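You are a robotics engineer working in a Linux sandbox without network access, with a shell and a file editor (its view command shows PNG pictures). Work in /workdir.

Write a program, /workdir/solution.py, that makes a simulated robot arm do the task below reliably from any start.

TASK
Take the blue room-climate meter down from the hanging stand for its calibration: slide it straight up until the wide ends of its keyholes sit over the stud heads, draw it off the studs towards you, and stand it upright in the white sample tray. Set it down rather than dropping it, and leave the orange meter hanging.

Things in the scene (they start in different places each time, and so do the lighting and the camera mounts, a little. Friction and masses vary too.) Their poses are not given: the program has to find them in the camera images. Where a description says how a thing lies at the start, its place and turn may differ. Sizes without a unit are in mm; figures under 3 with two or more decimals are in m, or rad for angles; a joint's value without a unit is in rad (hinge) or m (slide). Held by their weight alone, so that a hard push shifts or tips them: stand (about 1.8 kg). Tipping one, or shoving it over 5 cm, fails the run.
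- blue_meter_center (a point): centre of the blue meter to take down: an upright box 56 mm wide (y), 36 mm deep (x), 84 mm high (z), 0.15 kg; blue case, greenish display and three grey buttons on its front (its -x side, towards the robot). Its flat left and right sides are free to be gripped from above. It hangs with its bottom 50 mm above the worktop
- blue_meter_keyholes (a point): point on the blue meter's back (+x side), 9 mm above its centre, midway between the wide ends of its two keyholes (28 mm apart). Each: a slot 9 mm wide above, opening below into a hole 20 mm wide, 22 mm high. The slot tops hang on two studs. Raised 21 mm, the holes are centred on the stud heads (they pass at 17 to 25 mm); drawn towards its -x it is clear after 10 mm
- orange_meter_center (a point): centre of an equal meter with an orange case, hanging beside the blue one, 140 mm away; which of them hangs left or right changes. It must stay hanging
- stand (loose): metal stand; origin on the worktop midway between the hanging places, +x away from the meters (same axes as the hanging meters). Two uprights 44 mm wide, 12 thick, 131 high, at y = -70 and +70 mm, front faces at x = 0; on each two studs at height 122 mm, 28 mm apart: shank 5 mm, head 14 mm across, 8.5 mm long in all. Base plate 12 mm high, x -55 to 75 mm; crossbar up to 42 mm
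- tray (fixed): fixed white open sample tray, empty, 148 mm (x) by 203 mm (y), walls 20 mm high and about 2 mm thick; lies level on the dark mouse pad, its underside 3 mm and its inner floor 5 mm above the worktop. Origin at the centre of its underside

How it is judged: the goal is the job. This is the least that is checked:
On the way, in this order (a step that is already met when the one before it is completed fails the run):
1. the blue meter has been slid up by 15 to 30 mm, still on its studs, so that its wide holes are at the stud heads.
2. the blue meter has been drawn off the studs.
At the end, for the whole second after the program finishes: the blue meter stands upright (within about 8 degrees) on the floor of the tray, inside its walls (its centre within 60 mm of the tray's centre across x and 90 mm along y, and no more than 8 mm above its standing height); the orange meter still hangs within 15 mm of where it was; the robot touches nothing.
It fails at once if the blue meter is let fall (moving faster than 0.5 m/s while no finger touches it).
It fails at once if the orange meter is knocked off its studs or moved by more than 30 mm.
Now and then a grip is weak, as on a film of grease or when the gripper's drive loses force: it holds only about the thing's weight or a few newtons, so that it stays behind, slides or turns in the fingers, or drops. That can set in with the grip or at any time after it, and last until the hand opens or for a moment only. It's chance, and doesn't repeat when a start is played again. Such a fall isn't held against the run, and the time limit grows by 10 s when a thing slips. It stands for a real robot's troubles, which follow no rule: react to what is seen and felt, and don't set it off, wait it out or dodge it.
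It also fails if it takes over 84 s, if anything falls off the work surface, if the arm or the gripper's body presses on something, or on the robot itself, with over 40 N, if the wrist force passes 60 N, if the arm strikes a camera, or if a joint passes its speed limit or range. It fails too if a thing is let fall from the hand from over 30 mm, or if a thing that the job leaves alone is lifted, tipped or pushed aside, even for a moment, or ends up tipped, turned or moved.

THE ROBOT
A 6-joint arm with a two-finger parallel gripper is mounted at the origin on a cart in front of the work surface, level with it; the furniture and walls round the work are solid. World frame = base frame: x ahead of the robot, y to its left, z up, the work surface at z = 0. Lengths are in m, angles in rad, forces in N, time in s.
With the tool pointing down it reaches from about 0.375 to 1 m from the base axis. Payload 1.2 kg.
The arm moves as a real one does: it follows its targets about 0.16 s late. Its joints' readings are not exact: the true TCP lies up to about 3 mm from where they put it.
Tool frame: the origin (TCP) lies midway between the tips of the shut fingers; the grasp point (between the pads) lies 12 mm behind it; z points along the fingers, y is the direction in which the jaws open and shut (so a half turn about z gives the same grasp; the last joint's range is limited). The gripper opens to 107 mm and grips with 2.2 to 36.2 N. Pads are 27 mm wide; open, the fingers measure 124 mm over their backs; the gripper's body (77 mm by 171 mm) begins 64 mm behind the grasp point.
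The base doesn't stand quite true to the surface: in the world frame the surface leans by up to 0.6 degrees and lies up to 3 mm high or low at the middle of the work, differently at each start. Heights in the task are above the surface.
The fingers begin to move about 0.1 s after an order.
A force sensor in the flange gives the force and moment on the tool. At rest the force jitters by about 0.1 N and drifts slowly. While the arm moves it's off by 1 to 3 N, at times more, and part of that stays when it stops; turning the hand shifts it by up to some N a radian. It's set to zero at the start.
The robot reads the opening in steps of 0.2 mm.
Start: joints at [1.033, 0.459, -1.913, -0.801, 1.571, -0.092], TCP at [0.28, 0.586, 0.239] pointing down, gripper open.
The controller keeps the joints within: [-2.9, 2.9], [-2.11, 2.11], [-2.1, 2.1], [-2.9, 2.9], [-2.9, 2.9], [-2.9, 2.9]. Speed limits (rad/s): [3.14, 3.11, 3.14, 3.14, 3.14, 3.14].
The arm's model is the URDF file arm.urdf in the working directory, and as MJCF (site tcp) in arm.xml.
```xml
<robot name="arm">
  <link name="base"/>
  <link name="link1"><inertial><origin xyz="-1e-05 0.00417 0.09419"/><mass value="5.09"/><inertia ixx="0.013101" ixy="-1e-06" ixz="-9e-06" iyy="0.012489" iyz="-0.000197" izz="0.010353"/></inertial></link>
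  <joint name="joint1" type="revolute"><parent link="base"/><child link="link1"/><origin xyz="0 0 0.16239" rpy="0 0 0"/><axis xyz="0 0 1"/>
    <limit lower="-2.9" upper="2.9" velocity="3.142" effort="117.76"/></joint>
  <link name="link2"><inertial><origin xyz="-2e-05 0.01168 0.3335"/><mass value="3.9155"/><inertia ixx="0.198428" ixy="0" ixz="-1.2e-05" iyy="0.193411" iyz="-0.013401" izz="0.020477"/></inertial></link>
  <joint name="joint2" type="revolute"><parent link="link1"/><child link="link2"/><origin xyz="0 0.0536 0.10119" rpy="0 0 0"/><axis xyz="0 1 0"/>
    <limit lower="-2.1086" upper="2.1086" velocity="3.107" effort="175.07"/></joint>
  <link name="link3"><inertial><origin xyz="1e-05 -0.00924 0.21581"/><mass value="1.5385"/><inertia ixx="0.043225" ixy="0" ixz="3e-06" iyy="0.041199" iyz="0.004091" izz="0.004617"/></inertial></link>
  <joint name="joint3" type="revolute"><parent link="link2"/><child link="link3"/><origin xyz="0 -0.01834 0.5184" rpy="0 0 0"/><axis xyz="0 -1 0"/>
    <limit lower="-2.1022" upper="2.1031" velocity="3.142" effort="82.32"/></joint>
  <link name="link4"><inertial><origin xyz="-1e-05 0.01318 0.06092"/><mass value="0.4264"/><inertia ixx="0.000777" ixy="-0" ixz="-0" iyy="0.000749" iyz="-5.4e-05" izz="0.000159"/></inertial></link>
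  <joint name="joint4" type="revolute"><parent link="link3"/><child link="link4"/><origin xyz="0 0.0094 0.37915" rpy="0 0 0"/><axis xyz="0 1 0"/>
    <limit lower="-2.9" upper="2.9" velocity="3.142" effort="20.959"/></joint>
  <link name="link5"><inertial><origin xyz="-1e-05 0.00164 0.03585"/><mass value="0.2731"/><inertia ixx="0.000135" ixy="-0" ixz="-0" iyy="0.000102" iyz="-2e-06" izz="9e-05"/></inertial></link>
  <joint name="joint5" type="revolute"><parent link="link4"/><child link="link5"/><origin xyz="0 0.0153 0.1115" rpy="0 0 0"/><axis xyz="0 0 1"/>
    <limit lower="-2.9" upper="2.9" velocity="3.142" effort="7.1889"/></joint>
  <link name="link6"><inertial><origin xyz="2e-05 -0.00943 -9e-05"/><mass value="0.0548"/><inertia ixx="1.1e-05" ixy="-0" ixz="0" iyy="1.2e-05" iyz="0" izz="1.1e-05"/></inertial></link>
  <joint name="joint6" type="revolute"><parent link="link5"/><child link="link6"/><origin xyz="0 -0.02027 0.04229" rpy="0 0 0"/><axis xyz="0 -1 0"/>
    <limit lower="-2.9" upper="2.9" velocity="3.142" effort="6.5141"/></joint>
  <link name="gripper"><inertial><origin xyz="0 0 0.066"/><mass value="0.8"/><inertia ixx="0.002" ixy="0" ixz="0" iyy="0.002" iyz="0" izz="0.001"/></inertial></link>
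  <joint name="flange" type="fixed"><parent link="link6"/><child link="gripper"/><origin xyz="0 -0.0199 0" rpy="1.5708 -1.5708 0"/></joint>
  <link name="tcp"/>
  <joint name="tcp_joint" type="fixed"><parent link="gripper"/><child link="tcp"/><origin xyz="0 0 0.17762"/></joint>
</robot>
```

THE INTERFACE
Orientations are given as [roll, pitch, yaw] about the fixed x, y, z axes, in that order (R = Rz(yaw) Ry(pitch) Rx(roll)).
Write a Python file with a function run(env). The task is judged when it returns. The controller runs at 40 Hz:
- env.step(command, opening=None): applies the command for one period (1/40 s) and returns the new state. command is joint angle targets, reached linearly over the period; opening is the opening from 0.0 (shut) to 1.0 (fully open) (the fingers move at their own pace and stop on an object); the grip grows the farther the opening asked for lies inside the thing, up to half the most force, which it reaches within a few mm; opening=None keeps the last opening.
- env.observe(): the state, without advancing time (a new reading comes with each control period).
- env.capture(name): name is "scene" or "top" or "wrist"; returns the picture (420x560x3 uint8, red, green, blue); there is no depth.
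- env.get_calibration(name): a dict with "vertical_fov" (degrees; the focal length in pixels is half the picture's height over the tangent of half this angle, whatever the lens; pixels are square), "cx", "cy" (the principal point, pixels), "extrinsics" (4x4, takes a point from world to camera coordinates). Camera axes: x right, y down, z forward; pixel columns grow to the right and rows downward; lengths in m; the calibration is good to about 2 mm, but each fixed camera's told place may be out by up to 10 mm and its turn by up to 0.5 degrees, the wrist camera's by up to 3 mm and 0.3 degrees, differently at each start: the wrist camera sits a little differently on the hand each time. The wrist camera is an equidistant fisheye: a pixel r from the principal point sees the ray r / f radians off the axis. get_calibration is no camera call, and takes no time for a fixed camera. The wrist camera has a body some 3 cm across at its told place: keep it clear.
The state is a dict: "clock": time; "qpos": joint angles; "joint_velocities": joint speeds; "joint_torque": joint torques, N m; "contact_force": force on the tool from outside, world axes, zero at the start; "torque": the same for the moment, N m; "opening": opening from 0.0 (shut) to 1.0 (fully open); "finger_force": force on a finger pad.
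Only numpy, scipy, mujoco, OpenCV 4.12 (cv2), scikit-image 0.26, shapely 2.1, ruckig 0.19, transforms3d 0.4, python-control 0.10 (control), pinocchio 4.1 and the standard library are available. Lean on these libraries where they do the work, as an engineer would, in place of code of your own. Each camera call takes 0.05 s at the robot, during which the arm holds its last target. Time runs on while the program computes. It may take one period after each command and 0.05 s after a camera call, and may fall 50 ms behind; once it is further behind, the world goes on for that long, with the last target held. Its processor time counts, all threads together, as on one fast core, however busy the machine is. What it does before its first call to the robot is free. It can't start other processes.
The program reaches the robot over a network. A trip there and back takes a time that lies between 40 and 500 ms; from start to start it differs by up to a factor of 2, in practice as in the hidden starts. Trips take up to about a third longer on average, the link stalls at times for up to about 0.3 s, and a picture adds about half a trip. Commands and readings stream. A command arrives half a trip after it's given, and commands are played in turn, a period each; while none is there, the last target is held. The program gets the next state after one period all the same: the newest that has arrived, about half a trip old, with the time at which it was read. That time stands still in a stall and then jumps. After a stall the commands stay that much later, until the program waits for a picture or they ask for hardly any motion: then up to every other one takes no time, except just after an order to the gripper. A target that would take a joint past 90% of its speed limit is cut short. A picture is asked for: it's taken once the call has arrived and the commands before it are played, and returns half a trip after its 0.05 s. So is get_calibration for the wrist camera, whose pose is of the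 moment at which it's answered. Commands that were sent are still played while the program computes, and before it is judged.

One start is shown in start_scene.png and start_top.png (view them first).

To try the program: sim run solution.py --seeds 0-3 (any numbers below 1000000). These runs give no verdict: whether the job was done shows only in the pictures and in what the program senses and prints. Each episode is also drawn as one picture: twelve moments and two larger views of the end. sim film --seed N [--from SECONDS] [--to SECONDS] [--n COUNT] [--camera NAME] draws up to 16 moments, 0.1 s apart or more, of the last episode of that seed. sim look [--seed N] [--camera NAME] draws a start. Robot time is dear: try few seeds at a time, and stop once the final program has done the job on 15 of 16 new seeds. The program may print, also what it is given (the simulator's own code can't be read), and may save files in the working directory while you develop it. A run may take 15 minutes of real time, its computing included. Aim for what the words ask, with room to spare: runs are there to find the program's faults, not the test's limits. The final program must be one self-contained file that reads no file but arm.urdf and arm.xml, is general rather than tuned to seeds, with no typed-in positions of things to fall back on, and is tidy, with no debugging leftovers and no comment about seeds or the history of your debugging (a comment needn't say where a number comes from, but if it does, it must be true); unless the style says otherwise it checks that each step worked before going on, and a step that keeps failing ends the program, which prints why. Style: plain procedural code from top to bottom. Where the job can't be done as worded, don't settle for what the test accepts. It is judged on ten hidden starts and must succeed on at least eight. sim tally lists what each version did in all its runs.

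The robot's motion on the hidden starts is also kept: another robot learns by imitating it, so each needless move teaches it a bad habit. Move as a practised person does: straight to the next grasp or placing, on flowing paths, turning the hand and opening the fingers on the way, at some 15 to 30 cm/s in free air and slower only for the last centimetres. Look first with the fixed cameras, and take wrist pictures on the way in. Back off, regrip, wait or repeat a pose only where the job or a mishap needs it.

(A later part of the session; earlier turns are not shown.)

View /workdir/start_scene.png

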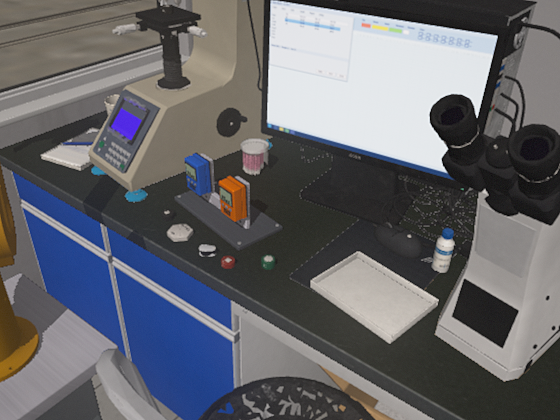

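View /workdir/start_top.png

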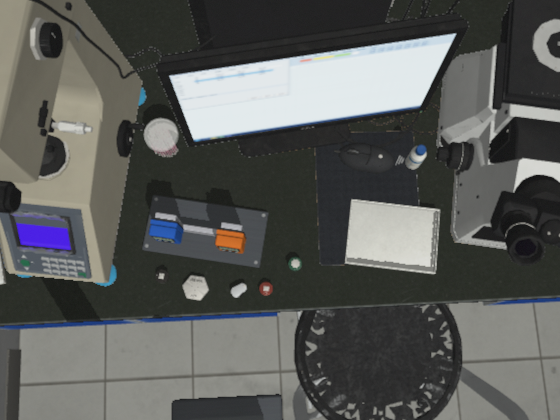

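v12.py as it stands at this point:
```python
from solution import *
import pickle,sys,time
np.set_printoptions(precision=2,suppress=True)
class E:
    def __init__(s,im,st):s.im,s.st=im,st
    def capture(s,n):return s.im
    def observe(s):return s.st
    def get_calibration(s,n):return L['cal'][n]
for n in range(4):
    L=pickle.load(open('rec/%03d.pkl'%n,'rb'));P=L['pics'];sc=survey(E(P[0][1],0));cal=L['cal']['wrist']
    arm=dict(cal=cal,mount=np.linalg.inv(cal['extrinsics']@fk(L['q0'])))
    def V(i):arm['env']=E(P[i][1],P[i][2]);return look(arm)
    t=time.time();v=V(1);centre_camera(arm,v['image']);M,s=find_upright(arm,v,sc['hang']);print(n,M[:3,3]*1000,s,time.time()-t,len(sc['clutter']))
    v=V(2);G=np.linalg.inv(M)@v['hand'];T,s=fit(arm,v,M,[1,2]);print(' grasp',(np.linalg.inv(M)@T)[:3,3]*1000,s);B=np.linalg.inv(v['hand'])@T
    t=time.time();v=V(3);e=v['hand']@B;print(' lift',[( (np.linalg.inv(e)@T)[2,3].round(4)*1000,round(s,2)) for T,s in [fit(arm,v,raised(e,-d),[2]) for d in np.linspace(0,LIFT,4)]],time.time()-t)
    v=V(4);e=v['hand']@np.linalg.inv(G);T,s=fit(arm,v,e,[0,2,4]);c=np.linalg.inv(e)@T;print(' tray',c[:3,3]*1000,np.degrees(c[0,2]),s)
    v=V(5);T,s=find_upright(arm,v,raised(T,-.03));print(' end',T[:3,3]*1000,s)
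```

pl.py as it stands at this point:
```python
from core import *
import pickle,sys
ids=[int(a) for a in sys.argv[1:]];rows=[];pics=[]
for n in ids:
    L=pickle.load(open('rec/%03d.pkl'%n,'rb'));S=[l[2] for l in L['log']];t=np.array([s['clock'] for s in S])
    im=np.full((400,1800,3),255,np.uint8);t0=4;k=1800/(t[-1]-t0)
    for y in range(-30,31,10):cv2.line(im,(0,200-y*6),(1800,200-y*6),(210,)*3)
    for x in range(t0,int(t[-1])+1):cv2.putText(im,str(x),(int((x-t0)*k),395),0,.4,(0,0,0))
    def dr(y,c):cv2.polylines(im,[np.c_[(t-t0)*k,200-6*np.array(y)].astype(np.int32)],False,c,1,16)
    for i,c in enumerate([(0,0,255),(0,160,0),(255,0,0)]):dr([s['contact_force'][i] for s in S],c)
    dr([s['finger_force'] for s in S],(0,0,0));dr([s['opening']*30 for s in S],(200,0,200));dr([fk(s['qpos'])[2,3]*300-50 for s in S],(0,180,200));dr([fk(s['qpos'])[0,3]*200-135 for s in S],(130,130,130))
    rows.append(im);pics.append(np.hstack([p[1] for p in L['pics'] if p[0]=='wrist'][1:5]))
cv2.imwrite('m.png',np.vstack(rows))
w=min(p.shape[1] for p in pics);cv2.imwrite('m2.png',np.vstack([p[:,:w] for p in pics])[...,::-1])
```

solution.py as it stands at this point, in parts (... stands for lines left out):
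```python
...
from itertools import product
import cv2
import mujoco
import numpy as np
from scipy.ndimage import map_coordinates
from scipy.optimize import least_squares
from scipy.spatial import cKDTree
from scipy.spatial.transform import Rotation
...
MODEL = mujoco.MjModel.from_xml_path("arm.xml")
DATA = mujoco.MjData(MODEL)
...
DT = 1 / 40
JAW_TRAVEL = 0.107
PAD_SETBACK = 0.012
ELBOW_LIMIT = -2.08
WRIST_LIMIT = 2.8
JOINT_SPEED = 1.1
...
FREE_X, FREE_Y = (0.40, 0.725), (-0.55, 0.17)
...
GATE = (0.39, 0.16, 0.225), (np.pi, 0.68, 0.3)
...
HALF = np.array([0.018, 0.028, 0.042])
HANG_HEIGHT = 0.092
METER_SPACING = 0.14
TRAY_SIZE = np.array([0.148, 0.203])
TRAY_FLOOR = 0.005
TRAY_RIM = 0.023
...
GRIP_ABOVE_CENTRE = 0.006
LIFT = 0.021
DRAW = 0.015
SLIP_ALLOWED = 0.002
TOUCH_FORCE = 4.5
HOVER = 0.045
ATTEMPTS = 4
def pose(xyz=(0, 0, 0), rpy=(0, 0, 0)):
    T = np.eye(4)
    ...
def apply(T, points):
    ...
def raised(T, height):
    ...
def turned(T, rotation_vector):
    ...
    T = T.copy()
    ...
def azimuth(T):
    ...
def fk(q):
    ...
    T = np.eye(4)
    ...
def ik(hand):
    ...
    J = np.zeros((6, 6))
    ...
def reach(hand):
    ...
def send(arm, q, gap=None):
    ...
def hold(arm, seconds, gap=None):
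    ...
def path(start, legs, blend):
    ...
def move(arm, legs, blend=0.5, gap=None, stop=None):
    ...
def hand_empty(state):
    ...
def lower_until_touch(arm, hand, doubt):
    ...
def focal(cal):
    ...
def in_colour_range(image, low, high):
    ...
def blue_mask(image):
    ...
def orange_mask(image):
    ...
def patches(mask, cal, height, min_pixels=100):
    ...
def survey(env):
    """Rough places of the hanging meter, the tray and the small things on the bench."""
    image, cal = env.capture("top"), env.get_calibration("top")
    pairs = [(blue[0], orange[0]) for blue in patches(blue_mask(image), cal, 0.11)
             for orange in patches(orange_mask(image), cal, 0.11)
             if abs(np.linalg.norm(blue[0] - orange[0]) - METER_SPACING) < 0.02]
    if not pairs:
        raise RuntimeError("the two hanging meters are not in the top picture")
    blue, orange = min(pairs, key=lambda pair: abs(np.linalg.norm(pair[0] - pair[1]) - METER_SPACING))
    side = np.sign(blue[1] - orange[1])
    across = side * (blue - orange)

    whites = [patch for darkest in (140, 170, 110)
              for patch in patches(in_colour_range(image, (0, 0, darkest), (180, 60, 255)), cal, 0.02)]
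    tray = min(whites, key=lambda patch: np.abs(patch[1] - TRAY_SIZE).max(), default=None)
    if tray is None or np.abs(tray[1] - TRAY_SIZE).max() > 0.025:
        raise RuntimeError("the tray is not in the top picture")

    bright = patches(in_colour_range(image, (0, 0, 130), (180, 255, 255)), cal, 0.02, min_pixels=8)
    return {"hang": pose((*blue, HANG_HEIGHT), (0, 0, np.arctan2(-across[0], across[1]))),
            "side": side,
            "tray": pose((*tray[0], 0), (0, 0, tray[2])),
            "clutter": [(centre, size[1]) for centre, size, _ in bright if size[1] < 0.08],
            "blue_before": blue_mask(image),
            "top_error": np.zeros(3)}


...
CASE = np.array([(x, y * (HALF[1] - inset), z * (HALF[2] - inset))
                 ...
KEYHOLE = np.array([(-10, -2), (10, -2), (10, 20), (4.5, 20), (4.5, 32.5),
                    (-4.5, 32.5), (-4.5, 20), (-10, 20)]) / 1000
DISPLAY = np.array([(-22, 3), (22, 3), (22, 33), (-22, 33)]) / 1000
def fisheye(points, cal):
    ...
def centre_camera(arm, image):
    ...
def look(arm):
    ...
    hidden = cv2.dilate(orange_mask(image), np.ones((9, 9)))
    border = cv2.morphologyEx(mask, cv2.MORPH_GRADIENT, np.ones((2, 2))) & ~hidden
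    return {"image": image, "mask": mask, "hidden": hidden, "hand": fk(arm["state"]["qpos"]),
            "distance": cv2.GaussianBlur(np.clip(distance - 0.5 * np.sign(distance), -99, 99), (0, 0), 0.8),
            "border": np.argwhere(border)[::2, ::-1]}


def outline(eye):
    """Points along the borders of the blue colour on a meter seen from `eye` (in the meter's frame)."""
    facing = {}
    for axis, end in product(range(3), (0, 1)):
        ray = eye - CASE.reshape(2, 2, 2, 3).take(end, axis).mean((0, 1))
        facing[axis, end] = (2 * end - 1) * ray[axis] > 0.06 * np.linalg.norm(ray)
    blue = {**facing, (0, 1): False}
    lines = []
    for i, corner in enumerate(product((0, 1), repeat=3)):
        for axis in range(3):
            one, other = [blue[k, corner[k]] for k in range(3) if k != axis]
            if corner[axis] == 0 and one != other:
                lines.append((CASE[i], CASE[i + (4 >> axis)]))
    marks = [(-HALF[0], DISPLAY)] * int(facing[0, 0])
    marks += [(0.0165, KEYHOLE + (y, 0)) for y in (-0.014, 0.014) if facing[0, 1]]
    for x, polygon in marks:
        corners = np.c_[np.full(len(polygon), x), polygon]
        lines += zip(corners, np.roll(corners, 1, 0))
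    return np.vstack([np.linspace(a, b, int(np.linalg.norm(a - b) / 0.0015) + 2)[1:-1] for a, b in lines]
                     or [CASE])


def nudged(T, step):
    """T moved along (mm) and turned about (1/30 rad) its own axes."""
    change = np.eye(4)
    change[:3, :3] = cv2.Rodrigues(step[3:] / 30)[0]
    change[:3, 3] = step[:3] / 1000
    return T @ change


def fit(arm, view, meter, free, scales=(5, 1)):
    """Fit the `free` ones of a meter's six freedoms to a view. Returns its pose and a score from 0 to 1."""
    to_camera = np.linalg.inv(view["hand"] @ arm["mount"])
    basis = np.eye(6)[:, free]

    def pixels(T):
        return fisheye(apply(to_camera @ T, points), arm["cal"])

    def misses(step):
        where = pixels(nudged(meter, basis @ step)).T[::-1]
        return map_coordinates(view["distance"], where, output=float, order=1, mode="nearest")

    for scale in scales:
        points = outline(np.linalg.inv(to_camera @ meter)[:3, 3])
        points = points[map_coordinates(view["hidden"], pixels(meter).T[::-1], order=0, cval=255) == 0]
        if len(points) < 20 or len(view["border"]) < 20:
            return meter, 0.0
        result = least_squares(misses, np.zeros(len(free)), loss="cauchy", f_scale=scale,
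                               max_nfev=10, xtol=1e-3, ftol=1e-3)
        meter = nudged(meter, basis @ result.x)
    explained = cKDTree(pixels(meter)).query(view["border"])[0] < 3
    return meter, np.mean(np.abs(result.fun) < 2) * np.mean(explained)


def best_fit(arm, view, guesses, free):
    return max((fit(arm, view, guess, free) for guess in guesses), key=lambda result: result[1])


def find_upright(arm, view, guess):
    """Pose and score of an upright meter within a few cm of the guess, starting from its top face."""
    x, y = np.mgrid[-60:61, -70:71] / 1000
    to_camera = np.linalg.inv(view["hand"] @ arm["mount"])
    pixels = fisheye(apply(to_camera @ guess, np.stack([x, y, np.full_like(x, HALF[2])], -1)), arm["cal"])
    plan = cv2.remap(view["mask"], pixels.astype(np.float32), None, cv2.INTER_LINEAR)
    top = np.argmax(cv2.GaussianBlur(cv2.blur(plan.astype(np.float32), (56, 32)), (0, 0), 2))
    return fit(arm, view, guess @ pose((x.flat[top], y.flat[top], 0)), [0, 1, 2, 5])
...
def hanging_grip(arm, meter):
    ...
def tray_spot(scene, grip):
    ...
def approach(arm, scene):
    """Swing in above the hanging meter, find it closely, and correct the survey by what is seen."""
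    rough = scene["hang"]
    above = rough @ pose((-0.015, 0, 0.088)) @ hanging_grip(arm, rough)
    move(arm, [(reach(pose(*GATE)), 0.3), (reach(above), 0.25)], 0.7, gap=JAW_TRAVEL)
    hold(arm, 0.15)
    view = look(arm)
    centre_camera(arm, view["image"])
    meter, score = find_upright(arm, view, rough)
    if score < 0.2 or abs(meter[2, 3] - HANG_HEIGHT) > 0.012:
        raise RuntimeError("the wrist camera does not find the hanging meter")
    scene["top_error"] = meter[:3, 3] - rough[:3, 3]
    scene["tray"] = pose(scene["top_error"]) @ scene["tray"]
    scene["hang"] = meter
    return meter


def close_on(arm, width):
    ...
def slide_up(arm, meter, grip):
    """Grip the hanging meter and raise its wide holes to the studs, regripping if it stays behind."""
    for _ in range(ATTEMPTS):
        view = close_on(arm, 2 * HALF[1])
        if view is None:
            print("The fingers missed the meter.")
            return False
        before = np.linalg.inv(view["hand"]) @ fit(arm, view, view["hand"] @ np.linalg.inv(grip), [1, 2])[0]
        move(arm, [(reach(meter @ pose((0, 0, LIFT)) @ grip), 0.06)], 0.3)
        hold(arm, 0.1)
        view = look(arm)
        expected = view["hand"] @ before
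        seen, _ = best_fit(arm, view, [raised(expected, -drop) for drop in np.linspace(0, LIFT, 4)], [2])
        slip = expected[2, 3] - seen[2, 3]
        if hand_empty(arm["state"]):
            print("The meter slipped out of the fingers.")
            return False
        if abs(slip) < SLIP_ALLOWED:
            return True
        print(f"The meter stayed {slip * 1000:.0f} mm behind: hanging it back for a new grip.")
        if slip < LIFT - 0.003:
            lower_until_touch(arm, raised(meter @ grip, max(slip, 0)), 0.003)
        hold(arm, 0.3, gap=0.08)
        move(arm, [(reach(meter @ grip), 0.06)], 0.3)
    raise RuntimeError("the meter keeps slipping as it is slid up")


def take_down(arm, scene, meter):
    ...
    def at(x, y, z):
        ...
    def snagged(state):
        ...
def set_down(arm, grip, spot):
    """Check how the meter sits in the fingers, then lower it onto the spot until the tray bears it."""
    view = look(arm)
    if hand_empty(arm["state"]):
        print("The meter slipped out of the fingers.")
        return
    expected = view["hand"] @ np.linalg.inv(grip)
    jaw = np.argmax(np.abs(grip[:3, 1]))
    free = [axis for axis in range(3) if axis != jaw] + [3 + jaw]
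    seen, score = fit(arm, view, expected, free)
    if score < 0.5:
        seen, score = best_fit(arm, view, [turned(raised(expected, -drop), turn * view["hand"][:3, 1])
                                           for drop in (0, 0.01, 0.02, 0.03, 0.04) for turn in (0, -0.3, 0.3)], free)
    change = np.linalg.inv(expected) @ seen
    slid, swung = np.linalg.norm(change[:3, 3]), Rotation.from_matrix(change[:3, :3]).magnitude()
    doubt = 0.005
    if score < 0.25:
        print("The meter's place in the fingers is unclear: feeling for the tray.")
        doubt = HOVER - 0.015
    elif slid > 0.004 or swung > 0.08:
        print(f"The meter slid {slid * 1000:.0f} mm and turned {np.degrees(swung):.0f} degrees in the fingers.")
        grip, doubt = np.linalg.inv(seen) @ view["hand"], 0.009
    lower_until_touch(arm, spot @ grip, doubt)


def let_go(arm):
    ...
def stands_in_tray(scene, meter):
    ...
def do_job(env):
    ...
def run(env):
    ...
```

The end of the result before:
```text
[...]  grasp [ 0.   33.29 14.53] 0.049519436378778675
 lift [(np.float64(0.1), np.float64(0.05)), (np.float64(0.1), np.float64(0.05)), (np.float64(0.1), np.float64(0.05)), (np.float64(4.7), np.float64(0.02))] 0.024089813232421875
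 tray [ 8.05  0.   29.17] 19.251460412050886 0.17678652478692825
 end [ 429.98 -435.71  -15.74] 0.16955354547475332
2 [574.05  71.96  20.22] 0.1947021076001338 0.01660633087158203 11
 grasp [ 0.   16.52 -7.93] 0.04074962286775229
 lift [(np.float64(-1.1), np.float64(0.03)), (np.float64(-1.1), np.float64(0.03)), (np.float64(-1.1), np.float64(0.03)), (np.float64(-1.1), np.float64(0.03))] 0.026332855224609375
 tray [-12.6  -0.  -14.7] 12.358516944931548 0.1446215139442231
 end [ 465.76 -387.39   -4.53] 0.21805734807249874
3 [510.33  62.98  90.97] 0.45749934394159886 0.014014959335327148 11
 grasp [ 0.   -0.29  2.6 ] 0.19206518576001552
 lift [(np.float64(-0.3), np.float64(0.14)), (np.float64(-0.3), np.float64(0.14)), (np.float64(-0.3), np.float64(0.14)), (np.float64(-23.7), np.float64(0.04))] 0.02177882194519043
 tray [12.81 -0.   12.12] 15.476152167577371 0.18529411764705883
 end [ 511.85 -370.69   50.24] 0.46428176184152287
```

```bash
cd /workdir; python3 - <<'E'
s=open('solution.py').read()
s=s.replace('''def outline(eye):
    """Points along the borders of the blue colour on a meter seen from `eye` (in the meter's frame)."""''','''def outline(eye, hanging):
    """Points along the borders of the blue on a meter seen from `eye`; the stand hides a hanging one's back."""''')
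s=s.replace("if facing[0, 1]]","if facing[0, 1] and not hanging]")
s=s.replace("def fit(arm, view, meter, free, scales=(5, 1)):","def fit(arm, view, meter, free, hanging=False):").replace("for scale in scales:","for scale in (5, 1):")
s=s.replace("@ meter)[:3, 3])\n        points","@ meter)[:3, 3], hanging)\n        points")
s=s.replace("def best_fit(arm, view, guesses, free):\n    return max((fit(arm, view, guess, free)","def best_fit(arm, view, guesses, free, hanging=False):\n    return max((fit(arm, view, guess, free, hanging)")
s=s.replace("def find_upright(arm, view, guess):","def find_upright(arm, view, guess, hanging):").replace("0)), [0, 1, 2, 5])","0)), [0, 1, 2, 5], hanging)")
s=s.replace("find_upright(arm, view, rough)","find_upright(arm, view, rough, hanging=True)")
s=s.replace('''        before = np.linalg.inv(view["hand"]) @ fit(arm, view, view["hand"] @ np.linalg.inv(grip), [1, 2])[0]
''','''        gripped, _ = fit(arm, view, view["hand"] @ np.linalg.inv(grip), [1, 2], hanging=True)
        in_hand = np.linalg.inv(view["hand"]) @ gripped
''').replace('''view["hand"] @ before
        seen, _ = best_fit(arm, view, [raised(expected, -drop) for drop in np.linspace(0, LIFT, 4)], [2])''','''view["hand"] @ in_hand
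        guesses = [raised(expected, -drop) for drop in np.linspace(0, LIFT, 4)]
        seen, _ = best_fit(arm, view, guesses, [2], hanging=True)''')
open('solution.py','w').write(s)
E
sed -i "s/sc\['hang'\])/sc['hang'],True)/; s/M,\[1,2\])/M,[1,2],True)/; s/,\[2\])/,[2],True)/; s/-.03))/-.03),False)/; s/(np.linalg.inv(e)@T)\[2,3\].round(4)\*1000,round(s,2)/round(float((np.linalg.inv(e)@T)[2,3])*1000,1),round(float(s),2)/" v12.py; python3 v12.py
```

```text
0 [ 562.95 -148.81   94.35] 0.9072847682119205 0.020516157150268555 10
 grasp [0.   0.63 0.92] 0.6831485587583148
 lift [(-0.0, 0.44), (-0.0, 0.46), (-18.8, 0.11), (-18.8, 0.11)] 0.029128313064575195
 tray [-1.04 -0.   -0.01] -0.3786203164656797 0.9038688282977155
 end [ 518.61 -412.82   48.29] 0.8257426724636723
1 [573.39 -57.15  89.16] 1.0 0.017267942428588867 10
 grasp [0.   0.6  0.99] 0.5524507558405863
 lift [(-0.0, 0.38), (-0.0, 0.38), (-8.3, 0.01), (-23.7, 0.11)] 0.030578136444091797
 tray [-1.04  0.    0.24] -0.1316943109757125 0.8229513657561626
 end [ 484.57 -420.59   42.28] 0.896414342629482
2 [609.51  59.86  89.69] 1.0 0.015769481658935547 11
 grasp [0.   0.92 1.3 ] 0.8183079056865463
 lift [(-0.3, 0.64), (-0.3, 0.66), (-0.3, 0.66), (-36.4, 0.11)] 0.019316673278808594
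 tray [-0.99  0.   -0.59] -0.9083375122706572 0.6947453429525142
 end [ 499.48 -390.21   41.77] 0.7438789443166303
3 [510.68  63.1   91.23] 0.8047904191616766 0.014765739440917969 11
 grasp [0.   0.99 2.25] 0.9672131147540983
 lift [(-0.2, 0.25), (-0.2, 0.26), (-15.6, 0.04), (-24.2, 0.07)] 0.020557165145874023
 tray [12.21  0.   11.67] 15.180713927056688 0.1665966386554622
 end [ 512.18 -370.71   50.32] 0.46188855688357683
```

```bash
cd /workdir; cat > v13.py <<'E'
from solution import *
import pickle
o=[]
for n,i in[(3,3),(3,4),(3,5),(0,5),(2,4)]:
    im=pickle.load(open('rec/%03d.pkl'%n,'rb'))['pics'][i][1][40:380,200:420];h=cv2.cvtColor(im,cv2.COLOR_RGB2HSV)
    d=cv2.subtract(im[...,2],im[...,0])
    o.append(np.vstack([im[...,::-1],cv2.applyColorMap(cv2.multiply(d,3),cv2.COLORMAP_JET),cv2.cvtColor(blue_mask(im),8)]))
cv2.imwrite('m.png',cv2.resize(np.hstack(o),None,fx=1.5,fy=1.5))
E
python3 v13.py
```

View /workdir/m.png

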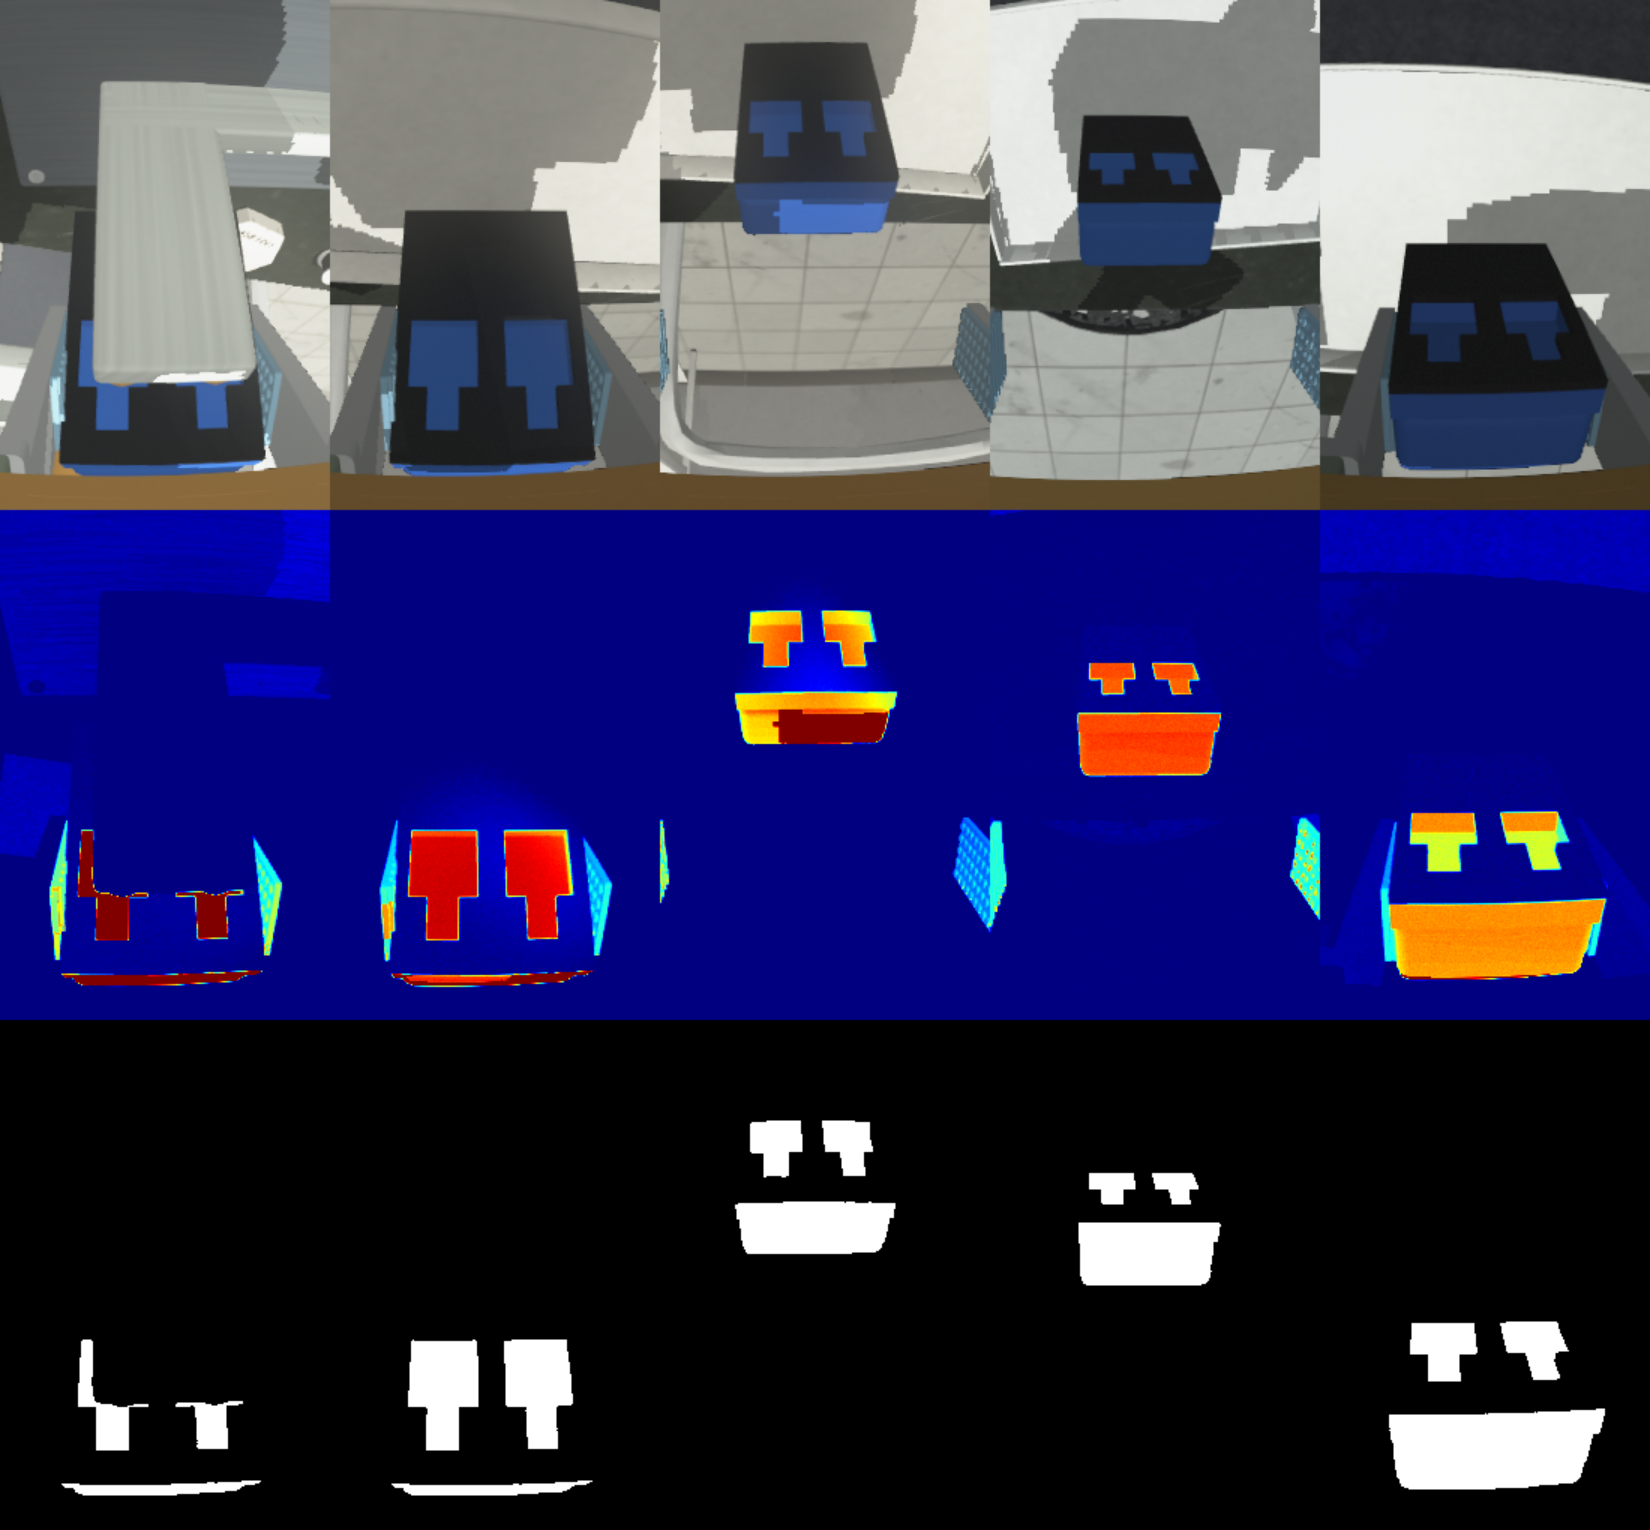

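```bash
cd /workdir; cat >> v12.py <<'E'
    v=V(4)
    def draw(v,T,hang=False,col=(255,0,0),big=None):
        C=np.linalg.inv(v['hand']@arm['mount'])@T
        if big is None:big=cv2.resize(v['image'],None,fx=3,fy=3)
        for p in fisheye(apply(C,outline(np.linalg.inv(C)[:3,3],hang)),cal):cv2.circle(big,tuple(np.round(p*3+1).astype(int)),1,col,-1)
        return big
    globals().setdefault('o',[]).append(draw(v,v['hand']@np.linalg.inv(G))[600:1150,680:1240])
cv2.imwrite('m.png',np.vstack([np.hstack(o[:2]),np.hstack(o[2:])])[...,::-1])
E
python3 v12.py >/dev/null
```

View /workdir/m.png

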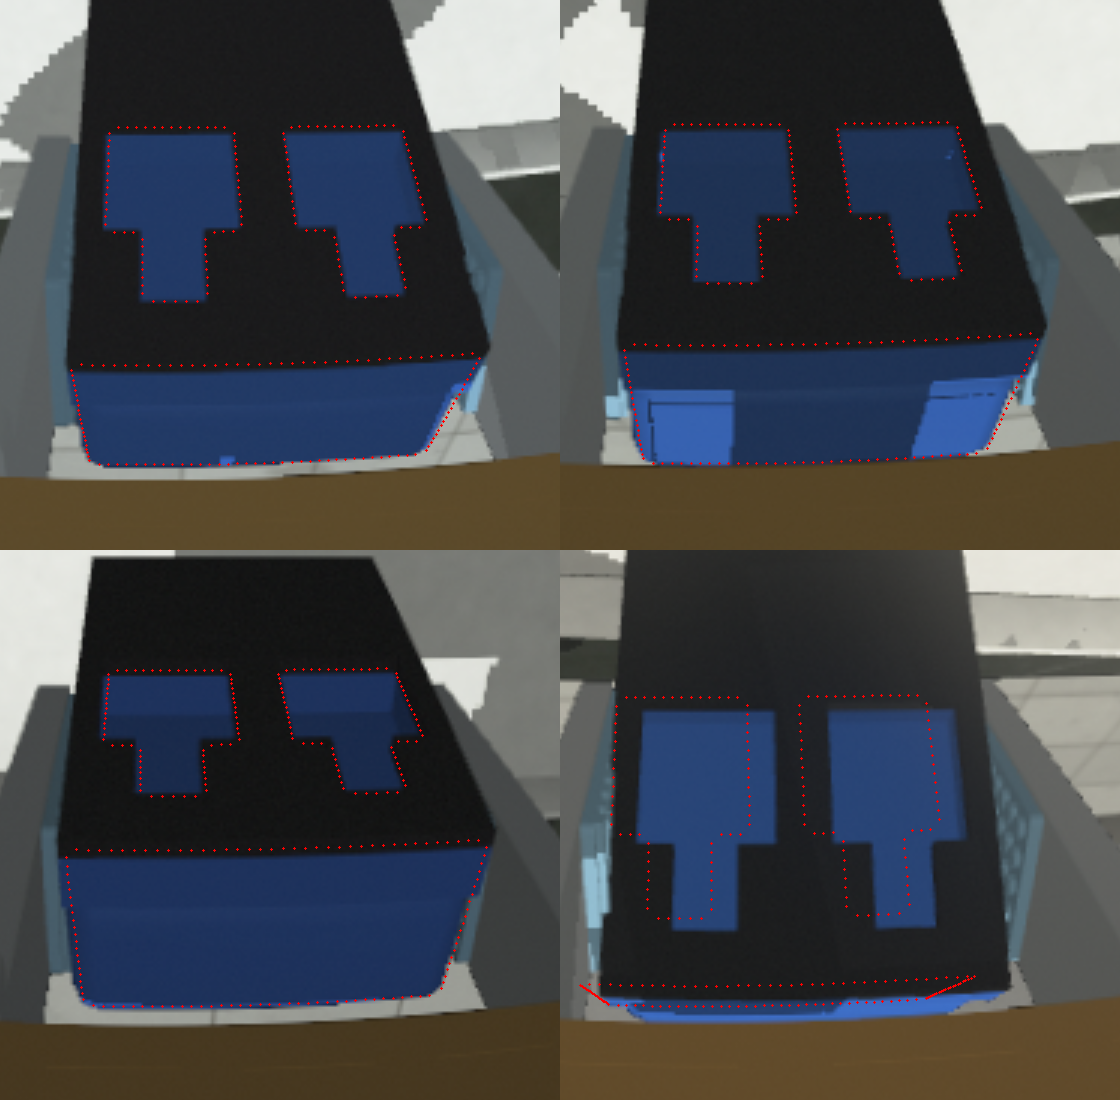

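```bash
cd /workdir; python3 - <<'E'
s=open('solution.py').read()
s=s.replace('''    jaw = np.argmax(np.abs(grip[:3, 1]))
    free = [axis for axis in range(3) if axis != jaw] + [3 + jaw]
''','''    free = [0, 1, 2, 3 + np.argmax(np.abs(grip[:3, 1]))]
''').replace('''            "blue_before": blue_mask(image),
''','')
rec='''

# ---------------------------------------------------------------- after a mishap

# A meter at rest upright, on its front, its back or either side (top towards +x), or on its head.
RESTING = [pose(rpy=rpy) for rpy in ((0, 0, 0), (0, -np.pi / 2, np.pi), (0, np.pi / 2, 0),
                                     (np.pi / 2, 0, np.pi / 2), (-np.pi / 2, 0, -np.pi / 2), (np.pi, 0, 0))]
YAWS = np.radians(np.arange(-150, 181, 30))
HAND_BODY = np.array([*product((-0.023, 0.023), np.linspace(-0.086, 0.086, 7), (-0.066, -0.11, -0.16)),
                      *product((-0.054,), (-0.016, 0.016), (-0.064, -0.09)),
                      *product((-0.03, 0.03), (-0.03, 0.03), (-0.25,))])
CUBE = np.array(list(product((-1, 0, 1), repeat=3)))


def resting_at(place, rest, yaw):
    return pose(place + np.array([0, 0, np.abs(rest[2, :3]) @ HALF]), (0, 0, yaw)) @ rest


def locate(arm, scene, expected):
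    """The meter's pose: confirmed where it is expected, or else searched for over the whole bench."""
    hang = scene["hang"]
    view = look(arm)
    if expected[2, 2] > 0.99:
        meter, score = find_upright(arm, view, expected, hanging=expected is hang)
    else:
        meter, score = fit(arm, view, expected, [0, 1, 2, 3 + np.argmax(np.abs(expected[2, :3]))])
    if score > 0.4 and abs(meter[2, 3] - expected[2, 3]) < 0.01:
        return meter

    print("The meter is not where it should be: searching for it.")
    hand = fk(arm["q"])
    move(arm, [(reach(raised(hand, 0.21 - hand[2, 3])), 0.2), (reach(pose(*GATE)), 0.3)], gap=JAW_TRAVEL)
    mask = cv2.morphologyEx(blue_mask(arm["env"].capture("top")), cv2.MORPH_CLOSE, np.ones((7, 7)))
    found = patches(mask, arm["env"].get_calibration("top"), 0.045)
    if not found:
        raise RuntimeError("the meter cannot be seen on the bench")
    place = np.r_[max(found, key=lambda patch: patch[1].prod())[0], 0] + scene["top_error"]

    bearing = min(np.arctan2(place[1], place[0]), 0.05)
    radius = max(np.linalg.norm(place[:2]) - 0.07, 0.56)
    move(arm, [(reach(pose(rpy=(0, 0, bearing)) @ pose((radius, 0, 0.3), (np.pi, 0, 0))), 0.25)])
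    hold(arm, 0.15)
    view = look(arm)
    meter, score = find_upright(arm, view, hang, hanging=True)
    if score > 0.4 and np.linalg.norm(meter[:3, 3] - hang[:3, 3]) < 0.03 and meter[2, 3] > hang[2, 3] - 0.012:
        return meter
    fits = [fit(arm, view, resting_at(place, rest, yaw), [0, 1, 2, 3 + np.argmax(np.abs(rest[2, :3]))])
            for rest, yaw in product(RESTING, YAWS)]
    fits.sort(key=lambda result: -result[1])
    leaning = best_fit(arm, view, [guess for guess, _ in fits[:12]], list(range(6)))
    meter, score = leaning if leaning[1] > fits[0][1] + 0.12 else fits[0]
    if score < 0.25:
        raise RuntimeError("the way the fallen meter lies cannot be made out")
    return meter


def obstacles(scene):
    """Boxes to keep clear of, as (world-to-box pose, half sizes)."""
    stand = scene["hang"] @ pose((HALF[0] + 0.002, -scene["side"] * METER_SPACING / 2, -HANG_HEIGHT))
    boxes = [(stand @ pose((0.01, 0, 0)), (0.065, 0.14, 0.012)),
             (stand @ pose((0.006, 0, 0)), (0.006, 0.07, 0.042)),
             (stand @ pose((-0.02, -scene["side"] * METER_SPACING / 2, HANG_HEIGHT)), HALF + 0.005)]
    for side in (-1, 1):
        boxes += [(stand @ pose((0.002, side * METER_SPACING / 2, 0)), (0.012, 0.024, 0.133)),
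                  (scene["tray"] @ pose((side * TRAY_SIZE[0] / 2, 0, 0)), (0.004, TRAY_SIZE[1] / 2, TRAY_RIM)),
                  (scene["tray"] @ pose((0, side * TRAY_SIZE[1] / 2, 0)), (TRAY_SIZE[0] / 2, 0.004, TRAY_RIM))]
    for centre, size in scene["clutter"]:
        half = max(size / 2, 0.015)
        boxes.append((pose(np.r_[centre, 0] + scene["top_error"]), (half, half, 0.026)))
    return np.linalg.inv([T for T, _ in boxes]), np.array([half for _, half in boxes])


def is_clear(arm, scene, hand, gap, load=None):
    """Whether the hand, and a meter held with the grip `load`, keep off everything else."""
    fingers = list(product((-0.0135, 0, 0.0135), (-gap / 2 - 0.009, -gap / 2, gap / 2, gap / 2 + 0.009),
                           (PAD_SETBACK, -0.005, -0.025, -0.045)))
    points = [fingers, HAND_BODY, arm["mount"][:3, 3] + 0.02 * CUBE]
    if load is not None:
        points.append(apply(np.linalg.inv(load), CUBE * HALF))
    points = apply(hand, np.vstack(points))
    x, y, z = points.T
    if z.min() < scene["top_error"][2] + 0.006 or x.max() > FREE_X[1] or y.min() < FREE_Y[0] or y.max() > FREE_Y[1]:
        return False
    to_box, half = scene["obstacles"]
    local = points @ to_box[:, :3, :3].transpose(0, 2, 1) + to_box[:, None, :3, 3]
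    return not (np.abs(local) < half[:, None] + 0.002).all(-1).any()


def transfers(arm, scene, meter, spots):
    """Every (grip, gap, spot) by which the meter can be both taken and put down, least slanted first."""
    options = []
    for jaw, sign, tilt in product((1, 0), (1, -1), np.arange(-1, 1.01, 0.125)):
        y = sign * meter[:3, jaw]
        if abs(y[2]) > 0.5:
            continue
        z = (y * y[2] - (0, 0, 1)) / np.sqrt(1 - y[2] ** 2)
        hand = raised(meter, 0.01)
        hand[:3, :3] = np.c_[np.cross(y, z), y, z]
        hand, gap = turned(hand, tilt * y), 2 * HALF[jaw] + 0.022
        if not is_clear(arm, scene, hand, gap) or (take := ik(hand)) is None:
            continue
        grip = np.linalg.inv(meter) @ hand
        for spot in spots:
            end = spot @ grip
            if end[2, 2] < -0.45 and is_clear(arm, scene, end, gap) and (put := ik(raised(end, -0.01))) is not None:
                options.append((hand[2, 2] + end[2, 2] + 0.1 * np.abs(put - take).sum(), grip, gap, spot))
    return [option[1:] for option in sorted(options, key=lambda option: option[0])]


def plan_pick_up(arm, scene, meter):
    """Grip, gap, spot and legs to stand the meter in the tray, or to lay it there ready for that."""
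    centre = apply(scene["tray"], np.array([0, 0, TRAY_FLOOR]))
    standing = [resting_at(centre, RESTING[0], yaw) for yaw in YAWS]
    lying = [resting_at(centre, rest, azimuth(scene["tray"]) + turn)
             for rest, turn in product(RESTING[1:5], (-1.1, -0.7, 0.7, 1.1))]

    def route_is_clear(start, legs, gap, load=None):
        return all(is_clear(arm, scene, fk(q), gap, load) for q in path(start, legs, 0.4)[::4])

    for spots in (standing, lying):
        for grip, gap, spot in transfers(arm, scene, meter, spots):
            if spots is lying and not transfers(arm, scene, spot, standing):
                continue
            hand, end = meter @ grip, spot @ grip
            legs_in = [(reach(raised(hand, 0.13)), 0.25), (reach(raised(hand, 0.02)), 0.15), (reach(hand), 0.06)]
            if not route_is_clear(arm["q"], legs_in, gap):
                continue
            off_ground = reach(raised(hand, 0.04))
            for height in (0.11, 0.21):
                legs_out = [(off_ground, 0.12), (reach(raised(hand, height - meter[2, 3])), 0.2),
                            (reach(raised(end, height - spot[2, 3])), 0.22), (reach(raised(end, HOVER)), 0.15)]
                if route_is_clear(off_ground, legs_out, gap, grip):
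                    return grip, gap, spot, legs_in, legs_out
    raise RuntimeError("the fallen meter cannot be gripped without striking something")


def pick_up(arm, scene, meter):
    """From above a fallen meter to above the tray. Returns (grip, spot), or None after a mishap."""
    scene["obstacles"] = obstacles(scene)
    grip, gap, spot, legs_in, legs_out = plan_pick_up(arm, scene, meter)
    move(arm, legs_in, 0.4, gap=gap)
    if close_on(arm, 2 * np.abs(grip[:3, 1]) @ HALF) and move(arm, legs_out, 0.4, stop=hand_empty):
        return grip, spot
    print("The fingers did not keep hold of the meter.")
    return None

'''
s=s.replace("#RECOVER\n",rec)
open('solution.py','w').write(s)
E
cat > v14.py <<'E'
from solution import *
import pickle,time,collections
np.set_printoptions(precision=2,suppress=True)
print([ (r[:3,2].round(), r[:3,0].round()) for r in RESTING])
class E:
    def capture(s,n):return L['pics'][0][1]
    def get_calibration(s,n):return L['cal'][n]
rng=np.random.default_rng(0);R=collections.defaultdict(list);tt=[]
for n in range(4):
    L=pickle.load(open('rec/%03d.pkl'%n,'rb'));sc=survey(E());cal=L['cal']['wrist'];sc['obstacles']=obstacles(sc)
    arm=dict(cal=cal,mount=np.linalg.inv(cal['extrinsics']@fk(L['q0'])))
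    for k in range(45):
        a=apply(sc['hang'],np.array([-.085,0,0]));b=sc['tray'][:3,3];u=rng.random();p=a+(b-a)*u;p[2]=0.002
        if u<.6 and sc['side']>0:p=apply(sc['hang'],np.array([-.085,-.3*u,-.09]))
        r=k%5;yaw=rng.normal()*.4 if r==0 else rng.uniform(-3,3);m=resting_at(p,RESTING[r],yaw)
        tb,h=sc['obstacles'];pts=apply(m,CUBE*HALF)
        if (np.abs(pts@tb[:,:3,:3].transpose(0,2,1)+tb[:,None,:3,3])<h[:,None]).all(-1).any():continue
        be=min(np.arctan2(p[1],p[0]),.05);arm['q']=reach(pose(rpy=(0,0,be))@pose((max(np.hypot(*p[:2])-.07,.56),0,.3),(np.pi,0,0)));t=time.time()
        try:g,gap,spot,_,_=plan_pick_up(arm,sc,m);res='D' if spot[2,2]>.9 else 'L'
        except RuntimeError as e:res='x'
        R[r].append(res+'%.2f'%np.hypot(*p[:2]));tt.append(time.time()-t)
for r in sorted(R):print(r,*sorted(R[r]))
print(max(tt),np.mean(tt))
E
OPENBLAS_NUM_THREADS=1 python3 v14.py; cat solution.py rec.py > dev.py; sim run dev.py --seeds 1,4,5,6,7,9
```

```text
[(array([0., 0., 1.]), array([1., 0., 0.])), (array([ 1., -0.,  0.]), array([-0.,  0.,  1.])), (array([1., 0., 0.]), array([ 0.,  0., -1.])), (array([ 1., -0.,  0.]), array([0., 1., 0.])), (array([1., 0., 0.]), array([ 0., -1.,  0.])), (array([ 0., -0., -1.]), array([1., 0., 0.]))]
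0 D0.57 D0.58 D0.59 D0.61 D0.61 D0.61 D0.62 D0.62 D0.64 D0.64 D0.65 D0.65 x0.49 x0.52 x0.52
1 D0.61 D0.63 D0.66 D0.66 D0.66 L0.57 L0.61 L0.66 x0.52
2 D0.58 D0.59 D0.61 D0.61 D0.66 L0.64 L0.66 x0.51 x0.51 x0.53 x0.54 x0.55 x0.57 x0.61 x0.63 x0.63 x0.65
3 D0.65 D0.65 D0.66 D0.69 L0.58 L0.58 L0.59 L0.61 L0.62 L0.63 L0.64 L0.65 x0.55 x0.56
4 D0.62 D0.64 D0.64 D0.64 D0.65 D0.66 D0.67 D0.68 L0.63 L0.63 L0.64 L0.64 L0.66 x0.46 x0.50 x0.51
0.2677011489868164 0.06925333721536986
seed 1: ran (17.55 s)
  peaks (forces smoothed over 0.04 s; joint_speed as a share of its limit): {'wrist_N': 3.04, 'joint_speed': 0.17}
  printed:
    The blue meter stands in the tray.
    rec 7
seed 4: ran (16.02 s)
  peaks (forces smoothed over 0.04 s; joint_speed as a share of its limit): {'wrist_N': 15.75, 'joint_speed': 0.17}
  printed:
    The blue meter stands in the tray.
    rec 4
seed 5: ran (16.29 s)
  peaks (forces smoothed over 0.04 s; joint_speed as a share of its limit): {'wrist_N': 13.16, 'joint_speed': 0.22}
  printed:
    The blue meter stands in the tray.
    rec 5
seed 6: ran (17.56 s)
  peaks (forces smoothed over 0.04 s; joint_speed as a share of its limit): {'wrist_N': 20.54, 'joint_speed': 0.23}
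  printed:
    The meter slid 4 mm and turned 1 degrees in the fingers.
    The blue meter stands in the tray.
    rec 6
seed 7: ran (17.45 s)
  peaks (forces smoothed over 0.04 s; joint_speed as a share of its limit): {'wrist_N': 16.46, 'joint_speed': 0.17}
  printed:
    The blue meter stands in the tray.
    rec 8
seed 9: ran (23.87 s, 0.57 s of it while the program computed)
  peaks (forces smoothed over 0.04 s; joint_speed as a share of its limit): {'wrist_N': 13.79, 'joint_speed': 0.22}
  printed:
    The meter slid 6 mm and turned 1 degrees in the fingers.
    The meter is not where it should be: searching for it.
    The blue meter stands in the tray.
    rec 9
seed 1 drawn, picture: /workdir/pics/film_35_1.png
seed 4 drawn, picture: /workdir/pics/film_35_4.png
seed 5 drawn, picture: /workdir/pics/film_35_5.png
seed 6 drawn, picture: /workdir/pics/film_35_6.png
seed 7 drawn, picture: /workdir/pics/film_35_7.png
seed 9 drawn, picture: /workdir/pics/film_35_9.png
6 run
```

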